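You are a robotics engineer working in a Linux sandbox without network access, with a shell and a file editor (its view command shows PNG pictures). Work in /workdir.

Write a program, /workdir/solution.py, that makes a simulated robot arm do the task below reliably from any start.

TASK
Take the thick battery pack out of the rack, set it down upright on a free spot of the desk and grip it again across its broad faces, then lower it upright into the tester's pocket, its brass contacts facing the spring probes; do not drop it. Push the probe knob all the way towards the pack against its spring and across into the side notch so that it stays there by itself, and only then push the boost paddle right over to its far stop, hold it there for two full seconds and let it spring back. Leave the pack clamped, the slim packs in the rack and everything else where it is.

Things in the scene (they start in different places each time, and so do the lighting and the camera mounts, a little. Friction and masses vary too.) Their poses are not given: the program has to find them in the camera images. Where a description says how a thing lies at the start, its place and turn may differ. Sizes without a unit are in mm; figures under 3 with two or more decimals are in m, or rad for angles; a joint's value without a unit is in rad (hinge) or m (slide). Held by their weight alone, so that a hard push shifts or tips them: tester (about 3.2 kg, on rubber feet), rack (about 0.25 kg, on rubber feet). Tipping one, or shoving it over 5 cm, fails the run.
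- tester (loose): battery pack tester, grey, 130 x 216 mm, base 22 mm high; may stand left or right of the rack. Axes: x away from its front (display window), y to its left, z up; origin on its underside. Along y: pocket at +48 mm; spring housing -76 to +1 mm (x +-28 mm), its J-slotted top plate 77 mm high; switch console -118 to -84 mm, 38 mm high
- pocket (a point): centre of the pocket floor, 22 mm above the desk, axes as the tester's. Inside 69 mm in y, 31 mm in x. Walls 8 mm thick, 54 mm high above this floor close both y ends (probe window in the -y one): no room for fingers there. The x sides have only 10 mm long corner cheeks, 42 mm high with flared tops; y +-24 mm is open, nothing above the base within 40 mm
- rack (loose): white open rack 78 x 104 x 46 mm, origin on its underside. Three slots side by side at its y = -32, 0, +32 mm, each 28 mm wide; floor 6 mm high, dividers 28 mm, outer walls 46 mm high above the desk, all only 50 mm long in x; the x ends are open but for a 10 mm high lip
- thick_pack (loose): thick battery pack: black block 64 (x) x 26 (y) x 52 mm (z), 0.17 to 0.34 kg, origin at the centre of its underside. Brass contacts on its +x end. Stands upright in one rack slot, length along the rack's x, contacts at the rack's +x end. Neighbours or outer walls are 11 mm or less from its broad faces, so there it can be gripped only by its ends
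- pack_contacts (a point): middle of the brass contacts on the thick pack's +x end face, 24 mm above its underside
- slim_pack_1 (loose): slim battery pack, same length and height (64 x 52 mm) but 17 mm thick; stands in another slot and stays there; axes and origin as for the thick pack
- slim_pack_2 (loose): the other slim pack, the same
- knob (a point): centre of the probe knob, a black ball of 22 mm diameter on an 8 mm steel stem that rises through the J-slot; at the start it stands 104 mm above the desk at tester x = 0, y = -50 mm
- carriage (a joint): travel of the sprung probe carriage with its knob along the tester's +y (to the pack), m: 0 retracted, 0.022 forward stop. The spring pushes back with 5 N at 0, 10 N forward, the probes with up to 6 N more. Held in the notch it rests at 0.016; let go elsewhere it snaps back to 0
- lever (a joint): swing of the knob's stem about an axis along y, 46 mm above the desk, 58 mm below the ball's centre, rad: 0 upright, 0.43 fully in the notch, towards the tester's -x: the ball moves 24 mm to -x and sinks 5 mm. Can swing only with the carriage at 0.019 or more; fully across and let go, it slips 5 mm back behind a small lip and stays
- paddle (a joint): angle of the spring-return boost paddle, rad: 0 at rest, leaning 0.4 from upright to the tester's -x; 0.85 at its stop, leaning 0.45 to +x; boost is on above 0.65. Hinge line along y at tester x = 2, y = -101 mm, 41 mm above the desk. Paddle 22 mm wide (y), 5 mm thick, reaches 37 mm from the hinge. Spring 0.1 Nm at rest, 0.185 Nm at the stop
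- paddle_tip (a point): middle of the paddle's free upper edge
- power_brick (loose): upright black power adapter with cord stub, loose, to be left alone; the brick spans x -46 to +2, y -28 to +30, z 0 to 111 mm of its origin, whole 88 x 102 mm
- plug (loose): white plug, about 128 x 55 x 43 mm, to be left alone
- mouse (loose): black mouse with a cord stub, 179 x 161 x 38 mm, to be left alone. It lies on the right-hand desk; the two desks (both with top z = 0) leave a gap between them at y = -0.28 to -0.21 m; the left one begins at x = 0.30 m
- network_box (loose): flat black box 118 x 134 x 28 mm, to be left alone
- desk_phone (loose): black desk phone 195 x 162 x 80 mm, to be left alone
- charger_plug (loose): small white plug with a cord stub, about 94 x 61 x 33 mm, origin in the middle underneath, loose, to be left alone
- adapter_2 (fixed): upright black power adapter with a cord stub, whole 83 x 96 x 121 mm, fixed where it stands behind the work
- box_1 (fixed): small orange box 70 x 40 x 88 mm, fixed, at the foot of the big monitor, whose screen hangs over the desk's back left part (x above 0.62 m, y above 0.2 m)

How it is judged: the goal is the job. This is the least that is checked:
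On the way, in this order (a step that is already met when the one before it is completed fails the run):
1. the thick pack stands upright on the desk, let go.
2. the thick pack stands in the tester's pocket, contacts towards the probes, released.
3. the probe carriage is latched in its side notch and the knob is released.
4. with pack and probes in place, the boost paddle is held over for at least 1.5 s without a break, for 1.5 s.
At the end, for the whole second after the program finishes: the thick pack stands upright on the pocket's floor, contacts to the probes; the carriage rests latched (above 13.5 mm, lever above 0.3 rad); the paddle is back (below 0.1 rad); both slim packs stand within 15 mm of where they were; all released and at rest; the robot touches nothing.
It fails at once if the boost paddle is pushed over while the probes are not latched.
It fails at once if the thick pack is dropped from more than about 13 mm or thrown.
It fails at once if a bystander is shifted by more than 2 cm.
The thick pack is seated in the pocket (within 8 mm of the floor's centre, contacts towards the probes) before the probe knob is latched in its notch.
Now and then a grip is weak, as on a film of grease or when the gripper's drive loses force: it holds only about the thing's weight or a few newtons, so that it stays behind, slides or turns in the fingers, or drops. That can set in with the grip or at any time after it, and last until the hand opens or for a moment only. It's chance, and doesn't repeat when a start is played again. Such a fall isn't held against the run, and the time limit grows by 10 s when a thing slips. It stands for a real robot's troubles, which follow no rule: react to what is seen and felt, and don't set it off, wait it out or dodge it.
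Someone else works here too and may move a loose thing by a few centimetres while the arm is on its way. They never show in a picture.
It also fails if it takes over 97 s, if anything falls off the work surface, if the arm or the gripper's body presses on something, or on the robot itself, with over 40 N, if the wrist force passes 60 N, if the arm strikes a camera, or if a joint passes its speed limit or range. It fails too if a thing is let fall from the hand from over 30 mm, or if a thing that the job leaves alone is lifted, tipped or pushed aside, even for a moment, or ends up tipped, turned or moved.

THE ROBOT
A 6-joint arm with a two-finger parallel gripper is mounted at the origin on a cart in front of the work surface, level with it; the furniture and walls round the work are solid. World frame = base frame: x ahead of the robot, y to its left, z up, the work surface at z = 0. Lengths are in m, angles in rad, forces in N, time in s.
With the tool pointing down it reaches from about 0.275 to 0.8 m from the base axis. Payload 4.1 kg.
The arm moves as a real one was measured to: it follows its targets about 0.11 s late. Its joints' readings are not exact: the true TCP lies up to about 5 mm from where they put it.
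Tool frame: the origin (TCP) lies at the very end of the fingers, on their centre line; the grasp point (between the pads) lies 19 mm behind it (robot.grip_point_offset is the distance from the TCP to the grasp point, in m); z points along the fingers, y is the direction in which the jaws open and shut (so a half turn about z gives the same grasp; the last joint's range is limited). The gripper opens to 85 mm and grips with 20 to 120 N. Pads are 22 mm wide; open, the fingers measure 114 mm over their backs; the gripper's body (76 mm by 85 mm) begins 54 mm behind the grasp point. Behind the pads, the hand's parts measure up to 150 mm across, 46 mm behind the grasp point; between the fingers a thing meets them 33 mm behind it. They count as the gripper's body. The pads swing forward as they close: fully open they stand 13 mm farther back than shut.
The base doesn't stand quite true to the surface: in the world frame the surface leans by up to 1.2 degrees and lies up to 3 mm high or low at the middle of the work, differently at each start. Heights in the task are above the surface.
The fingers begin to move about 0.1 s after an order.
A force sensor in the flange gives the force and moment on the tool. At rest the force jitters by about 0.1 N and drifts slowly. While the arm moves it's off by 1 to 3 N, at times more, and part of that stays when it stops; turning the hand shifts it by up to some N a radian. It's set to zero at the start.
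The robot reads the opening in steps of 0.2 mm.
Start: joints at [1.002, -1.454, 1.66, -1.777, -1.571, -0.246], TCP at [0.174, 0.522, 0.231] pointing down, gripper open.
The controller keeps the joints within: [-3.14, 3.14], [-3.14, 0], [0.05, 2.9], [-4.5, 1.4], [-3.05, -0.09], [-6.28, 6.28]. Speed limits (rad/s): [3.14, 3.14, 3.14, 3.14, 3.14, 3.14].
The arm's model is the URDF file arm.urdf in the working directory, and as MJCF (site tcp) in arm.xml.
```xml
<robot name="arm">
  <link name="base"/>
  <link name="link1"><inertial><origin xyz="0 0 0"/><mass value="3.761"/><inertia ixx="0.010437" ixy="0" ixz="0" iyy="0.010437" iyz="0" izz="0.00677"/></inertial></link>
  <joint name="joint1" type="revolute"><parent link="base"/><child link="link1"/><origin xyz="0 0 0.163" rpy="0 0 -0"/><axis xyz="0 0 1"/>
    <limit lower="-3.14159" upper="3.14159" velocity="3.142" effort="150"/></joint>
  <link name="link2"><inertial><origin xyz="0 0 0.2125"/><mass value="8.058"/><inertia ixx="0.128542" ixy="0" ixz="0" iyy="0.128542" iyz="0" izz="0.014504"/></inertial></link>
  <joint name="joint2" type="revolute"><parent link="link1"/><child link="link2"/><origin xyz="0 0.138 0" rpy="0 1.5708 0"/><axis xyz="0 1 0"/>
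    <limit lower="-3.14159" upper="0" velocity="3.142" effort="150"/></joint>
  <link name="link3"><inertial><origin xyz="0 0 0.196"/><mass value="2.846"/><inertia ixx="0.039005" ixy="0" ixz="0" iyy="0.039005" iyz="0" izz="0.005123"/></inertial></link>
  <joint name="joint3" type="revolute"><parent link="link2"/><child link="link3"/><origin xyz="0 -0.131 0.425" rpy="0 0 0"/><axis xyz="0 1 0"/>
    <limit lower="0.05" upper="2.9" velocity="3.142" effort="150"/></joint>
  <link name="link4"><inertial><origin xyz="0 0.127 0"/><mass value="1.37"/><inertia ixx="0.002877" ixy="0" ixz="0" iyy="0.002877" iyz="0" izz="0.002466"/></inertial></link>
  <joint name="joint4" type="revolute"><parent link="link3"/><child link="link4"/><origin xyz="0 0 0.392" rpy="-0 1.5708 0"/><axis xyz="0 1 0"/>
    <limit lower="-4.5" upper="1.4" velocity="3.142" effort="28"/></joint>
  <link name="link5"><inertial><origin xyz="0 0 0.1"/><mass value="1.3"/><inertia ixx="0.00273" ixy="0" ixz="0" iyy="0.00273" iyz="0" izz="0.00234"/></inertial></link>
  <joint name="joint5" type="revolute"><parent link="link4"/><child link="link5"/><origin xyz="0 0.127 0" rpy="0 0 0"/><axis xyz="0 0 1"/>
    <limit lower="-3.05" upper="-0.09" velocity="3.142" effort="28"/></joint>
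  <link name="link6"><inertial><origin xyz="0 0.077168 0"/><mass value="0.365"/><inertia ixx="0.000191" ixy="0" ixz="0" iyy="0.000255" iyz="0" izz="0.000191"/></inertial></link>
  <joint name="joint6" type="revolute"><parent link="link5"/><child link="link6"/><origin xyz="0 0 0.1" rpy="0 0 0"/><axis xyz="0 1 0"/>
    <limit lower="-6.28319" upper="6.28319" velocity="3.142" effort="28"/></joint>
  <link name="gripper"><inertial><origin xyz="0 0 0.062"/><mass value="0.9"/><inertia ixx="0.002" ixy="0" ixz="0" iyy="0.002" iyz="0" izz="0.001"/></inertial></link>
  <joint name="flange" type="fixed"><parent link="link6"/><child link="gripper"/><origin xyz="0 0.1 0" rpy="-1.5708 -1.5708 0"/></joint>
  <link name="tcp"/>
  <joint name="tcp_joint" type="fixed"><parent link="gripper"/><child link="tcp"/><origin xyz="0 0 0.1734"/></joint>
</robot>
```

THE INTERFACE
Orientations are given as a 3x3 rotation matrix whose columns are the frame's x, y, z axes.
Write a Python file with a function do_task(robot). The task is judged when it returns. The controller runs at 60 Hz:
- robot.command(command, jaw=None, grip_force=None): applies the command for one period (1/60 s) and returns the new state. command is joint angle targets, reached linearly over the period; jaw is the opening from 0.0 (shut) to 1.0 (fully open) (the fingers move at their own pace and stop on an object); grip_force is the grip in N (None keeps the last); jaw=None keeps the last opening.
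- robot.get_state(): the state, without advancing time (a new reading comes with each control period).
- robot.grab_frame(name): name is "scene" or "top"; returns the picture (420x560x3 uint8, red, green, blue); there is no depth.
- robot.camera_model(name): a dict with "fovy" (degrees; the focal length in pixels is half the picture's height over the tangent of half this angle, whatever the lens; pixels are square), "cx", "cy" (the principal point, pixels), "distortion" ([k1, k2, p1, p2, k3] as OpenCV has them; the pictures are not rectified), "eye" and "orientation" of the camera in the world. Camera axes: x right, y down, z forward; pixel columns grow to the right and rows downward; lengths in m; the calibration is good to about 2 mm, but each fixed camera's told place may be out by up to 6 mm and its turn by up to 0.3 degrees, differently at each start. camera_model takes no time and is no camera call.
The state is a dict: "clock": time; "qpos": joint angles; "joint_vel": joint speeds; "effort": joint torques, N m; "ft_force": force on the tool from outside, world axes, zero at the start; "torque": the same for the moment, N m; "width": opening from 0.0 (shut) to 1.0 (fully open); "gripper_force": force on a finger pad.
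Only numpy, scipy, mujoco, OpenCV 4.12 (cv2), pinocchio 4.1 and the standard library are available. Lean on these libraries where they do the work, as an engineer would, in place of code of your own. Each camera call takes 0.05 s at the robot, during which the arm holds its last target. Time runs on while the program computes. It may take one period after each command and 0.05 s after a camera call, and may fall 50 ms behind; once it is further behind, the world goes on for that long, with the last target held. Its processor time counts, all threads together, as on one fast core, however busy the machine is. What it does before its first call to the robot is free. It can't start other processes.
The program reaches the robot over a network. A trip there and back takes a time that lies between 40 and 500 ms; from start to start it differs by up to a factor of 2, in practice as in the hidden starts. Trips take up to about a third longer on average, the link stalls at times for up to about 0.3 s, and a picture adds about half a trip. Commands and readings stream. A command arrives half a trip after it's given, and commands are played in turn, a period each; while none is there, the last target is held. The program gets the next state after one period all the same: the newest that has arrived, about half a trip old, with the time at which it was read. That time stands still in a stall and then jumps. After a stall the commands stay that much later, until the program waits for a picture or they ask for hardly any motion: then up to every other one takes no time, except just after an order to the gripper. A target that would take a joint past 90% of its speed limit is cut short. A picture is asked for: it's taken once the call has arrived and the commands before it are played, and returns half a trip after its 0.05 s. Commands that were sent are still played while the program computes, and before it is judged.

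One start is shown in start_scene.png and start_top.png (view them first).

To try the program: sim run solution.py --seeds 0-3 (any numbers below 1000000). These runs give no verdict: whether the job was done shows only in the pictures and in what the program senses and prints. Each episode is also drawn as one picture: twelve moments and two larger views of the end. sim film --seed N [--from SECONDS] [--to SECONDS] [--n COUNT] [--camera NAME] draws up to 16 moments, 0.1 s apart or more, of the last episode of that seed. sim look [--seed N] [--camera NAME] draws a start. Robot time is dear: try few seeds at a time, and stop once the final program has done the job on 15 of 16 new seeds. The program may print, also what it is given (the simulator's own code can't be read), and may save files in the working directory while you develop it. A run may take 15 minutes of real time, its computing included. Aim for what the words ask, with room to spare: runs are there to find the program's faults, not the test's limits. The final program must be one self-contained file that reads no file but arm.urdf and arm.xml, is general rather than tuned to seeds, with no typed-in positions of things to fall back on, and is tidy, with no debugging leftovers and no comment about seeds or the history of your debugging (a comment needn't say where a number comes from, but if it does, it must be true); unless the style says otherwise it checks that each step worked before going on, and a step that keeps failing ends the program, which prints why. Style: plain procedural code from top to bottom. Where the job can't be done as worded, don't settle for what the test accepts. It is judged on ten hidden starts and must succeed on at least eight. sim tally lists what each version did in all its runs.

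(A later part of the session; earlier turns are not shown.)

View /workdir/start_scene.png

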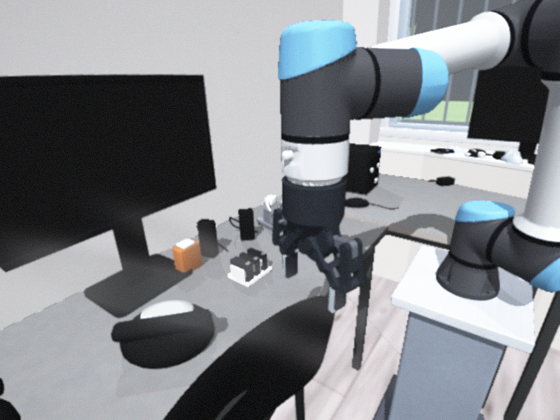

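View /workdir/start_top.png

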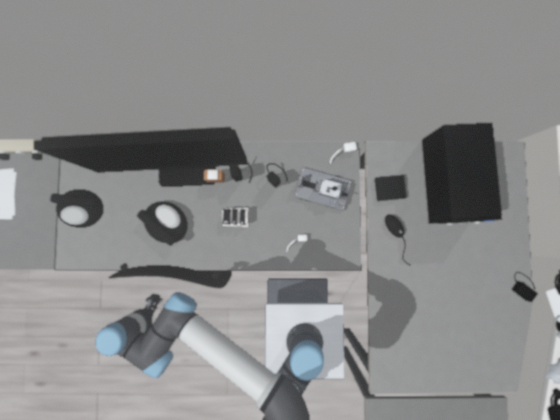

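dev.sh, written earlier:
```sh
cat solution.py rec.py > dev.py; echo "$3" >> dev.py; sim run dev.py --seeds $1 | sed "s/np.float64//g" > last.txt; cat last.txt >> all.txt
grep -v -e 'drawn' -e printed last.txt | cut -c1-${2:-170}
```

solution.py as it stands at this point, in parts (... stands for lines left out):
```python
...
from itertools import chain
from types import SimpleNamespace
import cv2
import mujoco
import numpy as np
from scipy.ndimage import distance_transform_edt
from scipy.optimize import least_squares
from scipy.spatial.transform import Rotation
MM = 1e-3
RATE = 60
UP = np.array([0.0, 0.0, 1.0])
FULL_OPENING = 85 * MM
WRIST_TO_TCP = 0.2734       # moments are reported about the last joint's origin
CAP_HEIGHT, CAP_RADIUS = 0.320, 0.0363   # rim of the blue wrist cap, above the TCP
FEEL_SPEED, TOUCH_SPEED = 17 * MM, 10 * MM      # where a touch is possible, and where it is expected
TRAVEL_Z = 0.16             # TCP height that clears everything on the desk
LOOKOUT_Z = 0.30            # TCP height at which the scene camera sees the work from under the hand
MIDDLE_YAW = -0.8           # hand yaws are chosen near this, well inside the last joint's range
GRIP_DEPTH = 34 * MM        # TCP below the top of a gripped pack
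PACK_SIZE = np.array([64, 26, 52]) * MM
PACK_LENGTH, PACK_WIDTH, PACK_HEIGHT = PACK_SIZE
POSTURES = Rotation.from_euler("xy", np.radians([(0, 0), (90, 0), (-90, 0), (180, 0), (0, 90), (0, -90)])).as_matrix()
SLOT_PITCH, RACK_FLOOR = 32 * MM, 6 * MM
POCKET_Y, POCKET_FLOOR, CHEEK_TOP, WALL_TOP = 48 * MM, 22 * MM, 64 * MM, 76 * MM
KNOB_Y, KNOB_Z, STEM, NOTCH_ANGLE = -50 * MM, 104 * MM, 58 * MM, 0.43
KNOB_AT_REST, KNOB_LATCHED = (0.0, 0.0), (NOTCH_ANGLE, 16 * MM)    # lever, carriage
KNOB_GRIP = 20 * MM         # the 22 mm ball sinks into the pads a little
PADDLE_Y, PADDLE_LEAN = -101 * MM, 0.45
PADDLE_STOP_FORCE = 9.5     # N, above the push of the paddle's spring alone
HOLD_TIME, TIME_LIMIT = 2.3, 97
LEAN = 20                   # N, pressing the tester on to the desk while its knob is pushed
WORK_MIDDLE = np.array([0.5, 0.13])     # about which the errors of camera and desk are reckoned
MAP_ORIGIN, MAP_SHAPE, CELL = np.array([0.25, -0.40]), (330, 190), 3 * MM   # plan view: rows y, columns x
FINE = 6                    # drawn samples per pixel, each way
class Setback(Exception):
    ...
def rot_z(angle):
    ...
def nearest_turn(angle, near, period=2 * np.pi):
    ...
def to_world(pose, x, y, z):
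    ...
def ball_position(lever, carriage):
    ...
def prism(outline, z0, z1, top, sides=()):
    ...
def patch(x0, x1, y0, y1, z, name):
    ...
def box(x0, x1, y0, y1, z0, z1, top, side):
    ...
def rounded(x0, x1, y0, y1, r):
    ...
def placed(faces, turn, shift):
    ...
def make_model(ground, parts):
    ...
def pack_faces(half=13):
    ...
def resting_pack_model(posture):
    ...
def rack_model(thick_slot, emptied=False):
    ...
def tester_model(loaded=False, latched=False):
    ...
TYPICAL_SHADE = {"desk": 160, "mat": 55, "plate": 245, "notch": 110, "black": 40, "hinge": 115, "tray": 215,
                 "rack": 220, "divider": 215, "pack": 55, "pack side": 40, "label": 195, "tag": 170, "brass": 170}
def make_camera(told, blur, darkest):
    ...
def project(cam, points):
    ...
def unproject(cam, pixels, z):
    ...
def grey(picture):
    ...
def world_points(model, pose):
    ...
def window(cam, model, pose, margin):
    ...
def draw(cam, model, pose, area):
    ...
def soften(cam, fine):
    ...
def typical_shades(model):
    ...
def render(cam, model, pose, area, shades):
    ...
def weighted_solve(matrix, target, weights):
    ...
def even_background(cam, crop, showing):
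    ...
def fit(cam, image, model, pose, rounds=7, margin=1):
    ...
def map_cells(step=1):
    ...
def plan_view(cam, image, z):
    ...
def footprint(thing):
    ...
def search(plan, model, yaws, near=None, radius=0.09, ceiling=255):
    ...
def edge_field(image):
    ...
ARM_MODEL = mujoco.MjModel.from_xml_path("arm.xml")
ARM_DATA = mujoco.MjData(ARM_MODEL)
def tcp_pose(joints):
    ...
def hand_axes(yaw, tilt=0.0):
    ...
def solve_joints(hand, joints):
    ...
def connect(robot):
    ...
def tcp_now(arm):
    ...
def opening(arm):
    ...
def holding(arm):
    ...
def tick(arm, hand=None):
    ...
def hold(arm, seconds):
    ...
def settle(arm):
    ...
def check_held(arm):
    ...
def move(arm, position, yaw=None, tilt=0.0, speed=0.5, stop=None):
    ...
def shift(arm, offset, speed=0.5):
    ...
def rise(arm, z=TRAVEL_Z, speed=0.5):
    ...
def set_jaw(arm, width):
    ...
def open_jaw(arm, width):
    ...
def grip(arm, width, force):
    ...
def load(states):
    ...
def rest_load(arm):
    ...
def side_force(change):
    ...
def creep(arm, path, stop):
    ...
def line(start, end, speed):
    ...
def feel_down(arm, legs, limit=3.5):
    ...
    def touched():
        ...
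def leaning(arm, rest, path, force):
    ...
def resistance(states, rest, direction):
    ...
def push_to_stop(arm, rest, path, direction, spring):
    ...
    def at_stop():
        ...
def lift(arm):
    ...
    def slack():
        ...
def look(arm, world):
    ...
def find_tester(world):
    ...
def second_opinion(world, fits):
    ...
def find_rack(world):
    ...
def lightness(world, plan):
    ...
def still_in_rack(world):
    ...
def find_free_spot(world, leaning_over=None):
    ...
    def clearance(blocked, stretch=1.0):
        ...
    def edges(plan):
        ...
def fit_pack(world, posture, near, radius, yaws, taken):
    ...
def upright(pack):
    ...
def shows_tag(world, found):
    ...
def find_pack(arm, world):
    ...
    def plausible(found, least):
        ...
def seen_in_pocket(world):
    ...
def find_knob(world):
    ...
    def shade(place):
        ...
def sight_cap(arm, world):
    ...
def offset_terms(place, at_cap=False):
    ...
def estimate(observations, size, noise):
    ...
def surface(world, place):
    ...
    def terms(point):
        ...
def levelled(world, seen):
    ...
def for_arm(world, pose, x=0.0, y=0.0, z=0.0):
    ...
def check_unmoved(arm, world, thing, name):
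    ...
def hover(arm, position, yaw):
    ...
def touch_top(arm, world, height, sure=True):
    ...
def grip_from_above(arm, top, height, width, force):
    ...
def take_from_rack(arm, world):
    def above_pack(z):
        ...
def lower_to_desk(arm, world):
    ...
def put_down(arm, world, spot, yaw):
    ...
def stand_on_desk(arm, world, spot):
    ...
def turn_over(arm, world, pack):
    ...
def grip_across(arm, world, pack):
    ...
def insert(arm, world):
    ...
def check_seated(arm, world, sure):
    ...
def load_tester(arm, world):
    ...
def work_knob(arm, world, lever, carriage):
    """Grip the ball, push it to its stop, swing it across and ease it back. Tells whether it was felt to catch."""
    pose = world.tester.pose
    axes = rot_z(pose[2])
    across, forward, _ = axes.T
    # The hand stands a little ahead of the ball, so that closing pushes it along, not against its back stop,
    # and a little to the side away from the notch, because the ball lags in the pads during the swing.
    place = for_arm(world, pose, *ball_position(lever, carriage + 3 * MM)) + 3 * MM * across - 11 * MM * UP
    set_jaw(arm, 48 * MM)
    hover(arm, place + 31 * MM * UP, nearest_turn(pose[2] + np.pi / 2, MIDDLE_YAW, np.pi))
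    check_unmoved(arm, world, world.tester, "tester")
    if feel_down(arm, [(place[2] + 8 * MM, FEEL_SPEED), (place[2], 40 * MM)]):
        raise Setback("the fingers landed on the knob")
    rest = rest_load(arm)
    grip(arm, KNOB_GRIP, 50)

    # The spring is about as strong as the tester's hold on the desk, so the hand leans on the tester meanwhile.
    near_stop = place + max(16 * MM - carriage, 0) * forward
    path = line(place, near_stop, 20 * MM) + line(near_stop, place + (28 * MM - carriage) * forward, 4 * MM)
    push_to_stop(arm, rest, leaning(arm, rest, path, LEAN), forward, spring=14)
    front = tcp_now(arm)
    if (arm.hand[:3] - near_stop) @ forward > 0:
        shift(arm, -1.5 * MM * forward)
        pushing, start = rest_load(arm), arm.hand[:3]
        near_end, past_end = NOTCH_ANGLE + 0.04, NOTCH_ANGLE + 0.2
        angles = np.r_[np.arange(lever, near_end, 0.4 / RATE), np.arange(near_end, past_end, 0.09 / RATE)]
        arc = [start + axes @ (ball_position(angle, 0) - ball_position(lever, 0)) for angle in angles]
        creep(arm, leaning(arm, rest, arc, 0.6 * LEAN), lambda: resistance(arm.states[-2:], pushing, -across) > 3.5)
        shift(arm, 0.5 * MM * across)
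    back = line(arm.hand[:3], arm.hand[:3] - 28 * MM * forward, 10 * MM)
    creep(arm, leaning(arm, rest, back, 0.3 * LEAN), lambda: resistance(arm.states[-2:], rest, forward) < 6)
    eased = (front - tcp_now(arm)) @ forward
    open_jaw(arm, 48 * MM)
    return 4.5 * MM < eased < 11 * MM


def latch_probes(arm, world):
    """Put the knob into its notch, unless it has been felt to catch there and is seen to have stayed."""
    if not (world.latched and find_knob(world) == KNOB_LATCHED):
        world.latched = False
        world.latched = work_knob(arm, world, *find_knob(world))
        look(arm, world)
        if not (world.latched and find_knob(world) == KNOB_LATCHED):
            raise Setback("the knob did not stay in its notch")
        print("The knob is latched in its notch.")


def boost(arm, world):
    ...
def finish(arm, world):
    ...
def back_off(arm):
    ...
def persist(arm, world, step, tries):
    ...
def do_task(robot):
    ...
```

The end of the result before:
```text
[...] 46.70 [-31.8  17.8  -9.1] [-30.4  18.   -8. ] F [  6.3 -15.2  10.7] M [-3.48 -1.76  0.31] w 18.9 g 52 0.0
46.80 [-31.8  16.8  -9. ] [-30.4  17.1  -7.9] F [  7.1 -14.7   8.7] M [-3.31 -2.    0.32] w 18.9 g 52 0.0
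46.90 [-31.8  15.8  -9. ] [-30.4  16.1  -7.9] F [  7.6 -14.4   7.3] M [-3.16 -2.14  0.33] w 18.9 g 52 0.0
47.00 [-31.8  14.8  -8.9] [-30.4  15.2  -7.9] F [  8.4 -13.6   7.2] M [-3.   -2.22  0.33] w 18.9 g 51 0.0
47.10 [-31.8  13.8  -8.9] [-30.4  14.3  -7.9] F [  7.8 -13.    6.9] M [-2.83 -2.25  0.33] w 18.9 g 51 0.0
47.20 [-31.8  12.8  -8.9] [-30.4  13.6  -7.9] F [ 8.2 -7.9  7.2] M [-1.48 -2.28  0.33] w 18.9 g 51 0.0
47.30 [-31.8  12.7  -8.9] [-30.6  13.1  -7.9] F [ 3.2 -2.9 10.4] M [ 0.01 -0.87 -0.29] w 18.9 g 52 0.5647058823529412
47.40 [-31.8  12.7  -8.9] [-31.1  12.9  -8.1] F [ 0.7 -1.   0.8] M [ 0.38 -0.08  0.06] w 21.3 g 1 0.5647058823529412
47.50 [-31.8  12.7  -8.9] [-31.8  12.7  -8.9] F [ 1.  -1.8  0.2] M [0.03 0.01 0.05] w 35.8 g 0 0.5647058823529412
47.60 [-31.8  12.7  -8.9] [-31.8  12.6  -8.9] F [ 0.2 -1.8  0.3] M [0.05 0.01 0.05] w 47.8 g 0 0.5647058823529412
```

```bash
cd /workdir && python - <<'EOF'
s=open('solution.py').read()
i=s.index("    front = tcp_now(arm)\n"); j=s.index("def latch_probes")
s=s[:i]+'''    front, swung = tcp_now(arm), False
    if (arm.hand[:3] - near_stop) @ forward > 0:
        shift(arm, -1.5 * MM * forward)
        angles = np.linspace(lever, NOTCH_ANGLE, int((NOTCH_ANGLE - lever) / 0.4 * RATE) + 2)
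        arc = [arm.hand[:3] + axes @ (ball_position(angle, 0) - ball_position(lever, 0)) for angle in angles]
        path = arc + line(arc[-1], arc[-1] - 11 * MM * across, 5 * MM)
        creep(arm, leaning(arm, rest, path, 0.6 * LEAN), lambda: resistance(arm.states[-2:], rest, -across) > 7)
        swung = (arm.hand[:3] - arc[-1]) @ across < MM
        shift(arm, 1.5 * MM * across)
    back = line(arm.hand[:3], arm.hand[:3] - 28 * MM * forward, 10 * MM)
    creep(arm, leaning(arm, rest, back, 0.3 * LEAN), lambda: resistance(arm.states[-2:], rest, forward) < 6)
    eased = (front - tcp_now(arm)) @ forward
    open_jaw(arm, 48 * MM)
    return swung and 4.5 * MM < eased < 11 * MM


'''+s[j:]
open('solution.py','w').write(s)
EOF
sh dev.sh 16,2 | grep -v -e "feel_down None"
```

```text
seed 16: ran (79.09 s, 0.58 s of it while the program computed)
  peaks (forces smoothed over 0.04 s; joint_speed as a share of its limit): {'wrist_N': 31.19, 'joint_speed': 0.68}; upsets: ['tester was moved 20 mm at 3.0 s']
      1.7 find_tester (array([ 0.548 ,  0.222 , -0.1095]), (0.93))
      2.0 still_in_rack (True, array([ 0.5399, -0.0194,  0.6481]), 0, (0.97))
      2.0 find_free_spot [ 0.391 -0.067]
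      6.1 creep (True, array([ 0.5427, -0.0186,  0.0622]))
      6.4 feel_down ((0.0642), array([-6.0706,  0.4232, 18.5864,  0.0987,  1.7068, -0.0032]))
      8.4 creep (False, array([ 0.5427, -0.0186,  0.0482]))
     15.6 creep (True, array([ 0.391 , -0.067 ,  0.0226]))
     15.9 feel_down ((0.0244), array([-4.2643,  4.1701, 25.6421,  0.4308,  1.26  , -0.1143]))
     18.2 find_tester (array([ 0.5668,  0.2182, -0.1027]), (0.75))
     18.3 still_in_rack (False, array([ 0.5398, -0.0194,  0.643 ]), 0, (0.97))
     18.3 find_pack (array([ 0.3875, -0.0701, -1.7421]), (0.96), array([0., 0., 1.]))
     22.6 creep (True, array([ 0.3911, -0.067 ,  0.056 ]))
     22.9 feel_down ((0.0578), array([-6.619 ,  5.0755, 27.8636,  1.3542,  1.8057, -0.0114]))
     24.7 creep (False, array([ 0.3911, -0.067 ,  0.0498]))
     36.1 creep (True, array([0.5755, 0.2666, 0.0428]))
     36.4 feel_down ((0.0445), array([-2.8984, -0.5972, 15.3141, -0.1728,  1.0459,  0.0287]))
     39.1 creep (True, array([0.5755, 0.2666, 0.0763]))
     39.4 feel_down ((0.0782), array([-4.0417, -1.2974, 14.1064, -0.4593,  1.1301,  0.0068]))
     39.6 The pack is seated in the pocket.
     39.6 find_knob (0.0, 0.0)
     43.5 creep (False, array([0.5685, 0.1722, 0.0977]))
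     46.8 creep (True, array([0.5709, 0.1958, 0.0958]))
     50.2 creep (True, array([0.5363, 0.1979, 0.0889]))
     50.9 creep (True, array([0.5372, 0.1928, 0.0893]))
     51.3 work_knob False
     53.3 find_tester (array([ 0.5665,  0.222 , -0.1334]), (0.66))
     53.3 Setback in latch_probes at 53 s: the knob did not stay in its notch.
     55.0 find_tester (array([ 0.5666,  0.222 , -0.1346]), (0.66))
     55.0 find_knob (0.43, 0.016)
     58.5 creep (False, array([0.5451, 0.1952, 0.0923]))
     61.0 creep (True, array([0.5461, 0.2026, 0.0913]))
     61.9 creep (True, array([0.5424, 0.2016, 0.0914]))
     62.9 creep (True, array([0.5428, 0.1935, 0.0919]))
     63.3 work_knob True
     65.2 find_tester (array([ 0.5656,  0.2235, -0.1135]), (0.92))
     65.2 find_knob (0.43, 0.016)
     65.2 The knob is latched in its notch.
     65.2 find_knob (0.43, 0.016)
     68.6 creep (False, array([0.524 , 0.1284, 0.0739]))
     69.9 creep (False, array([0.5498, 0.1254, 0.0729]))
     72.5 creep (True, array([0.5581, 0.1245, 0.0666]))
     75.6 The paddle was held at its stop for 2.3 s, with at least 18 N.
     77.6 find_tester (array([ 0.5656,  0.2235, -0.1113]), (0.92))
     77.6 find_knob (0.43, 0.016)
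     77.6 Done after 78 s.
    data/r20610.pkl
seed 2: ran (88.39 s, 0.89 s of it while the program computed)
  peaks (forces smoothed over 0.04 s; joint_speed as a share of its limit): {'wrist_N': 29.83, 'joint_speed': 0.68}; upsets: ['tester was moved 19 mm at 26.1 s']
      1.7 find_tester (array([ 0.4511, -0.0589, -0.2846]), (0.89))
      2.0 still_in_rack (True, array([ 0.4911,  0.2177, -0.7174]), 1, (0.86))
      2.0 find_free_spot [0.595 0.098]
      5.5 creep (True, array([0.5093, 0.2374, 0.06  ]))
      5.7 feel_down ((0.0618), array([-5.4672,  0.1763, 15.504 ,  0.0514,  1.3114, -0.0086]))
      7.7 creep (False, array([0.5093, 0.2374, 0.0458]))
     14.0 creep (True, array([0.595, 0.098, 0.019]))
     14.2 feel_down ((0.0206), array([-2.0743, -0.2784, 12.9584,  0.2408,  0.729 ,  0.0685]))
     16.7 find_tester (array([ 0.451 , -0.059 , -0.2825]), (0.89))
     16.8 still_in_rack (False, array([ 0.4911,  0.2175, -0.7195]), 1, (0.85))
     16.8 find_pack (array([ 0.5989,  0.1   , -1.8618]), (0.98), array([0., 0., 1.]))
     21.1 creep (True, array([0.5948, 0.0981, 0.0524]))
     21.4 feel_down ((0.0541), array([-3.8032, -0.2379, 12.954 , -0.0851,  0.9496,  0.0077]))
     23.2 creep (False, array([0.5948, 0.0981, 0.046 ]))
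     27.1 Setback in load_tester at 27 s: the tester has been moved.
     29.1 find_tester (array([ 0.4675, -0.0679, -0.2819]), (0.8))
     33.8 creep (True, array([ 0.477 , -0.0235,  0.0912]))
     34.1 feel_down ((0.0931), array([-1.0199, -1.9224,  1.16  , -0.4132,  0.1791, -0.0107]))
     38.9 creep (True, array([ 0.4761, -0.0253,  0.0379]))
     39.2 feel_down ((0.0396), array([-4.2475,  1.4463, 20.7625,  0.3566,  1.307 , -0.0011]))
     42.0 creep (True, array([ 0.4761, -0.0253,  0.0717]))
     42.3 feel_down ((0.0734), array([-4.6292,  1.5055, 18.2321,  0.4985,  1.2588,  0.0027]))
     42.5 The pack is seated in the pocket.
     42.5 find_knob (0.0, 0.0)
     46.2 creep (False, array([ 0.4534, -0.1155,  0.0917]))
     48.8 creep (True, array([ 0.4592, -0.0956,  0.0908]))
     52.1 creep (True, array([ 0.4257, -0.0875,  0.084 ]))
     52.5 creep (True, array([ 0.4265, -0.0901,  0.0842]))
     52.9 work_knob False
     54.7 find_tester (array([ 0.4691, -0.0622, -0.3262]), (0.73))
     54.7 Setback in latch_probes at 54 s: the knob did not stay in its notch.
     56.4 find_tester (array([ 0.4689, -0.0622, -0.3305]), (0.73))
     56.4 find_knob (0.43, 0.016)
     59.9 creep (False, array([ 0.4351, -0.0863,  0.0868]))
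     61.6 creep (True, array([ 0.4365, -0.0821,  0.0865]))
     62.6 creep (True, array([ 0.4322, -0.0822,  0.0861]))
     63.3 creep (True, array([ 0.432 , -0.0874,  0.0866]))
     63.7 work_knob False
     65.5 find_tester (array([ 0.4695, -0.0577, -0.3369]), (0.73))
     65.5 Setback in latch_probes at 65 s: the knob did not stay in its notch.
     67.1 find_tester (array([ 0.4695, -0.0577, -0.3375]), (0.73))
     67.1 find_knob (0.43, 0.016)
     70.6 creep (False, array([ 0.4355, -0.0816,  0.0868]))
     72.3 creep (True, array([ 0.4369, -0.0775,  0.0866]))
     73.3 creep (True, array([ 0.4325, -0.0775,  0.0863]))
     74.1 creep (True, array([ 0.4322, -0.0829,  0.087 ]))
     74.4 work_knob False
     76.2 find_tester (array([ 0.4698, -0.0537, -0.3424]), (0.68))
     76.2 Setback in latch_probes at 76 s: the knob did not stay in its notch.
     77.7 find_tester (array([ 0.4699, -0.0536, -0.3367]), (0.68))
     77.7 find_knob (0.43, 0.016)
     81.2 creep (False, array([ 0.436 , -0.0775,  0.0869]))
     83.0 creep (True, array([ 0.4375, -0.0732,  0.0866]))
     84.0 creep (True, array([ 0.4333, -0.0733,  0.0863]))
     84.8 creep (True, array([ 0.4328, -0.0792,  0.0869]))
     85.1 work_knob False
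     86.9 find_tester (array([ 0.4704, -0.0497, -0.3443]), (0.74))
     86.9 Setback in latch_probes at 87 s: the knob did not stay in its notch.
     86.9 Giving up: latch_probes failed 4 times.
    data/r48876.pkl
2 run
```

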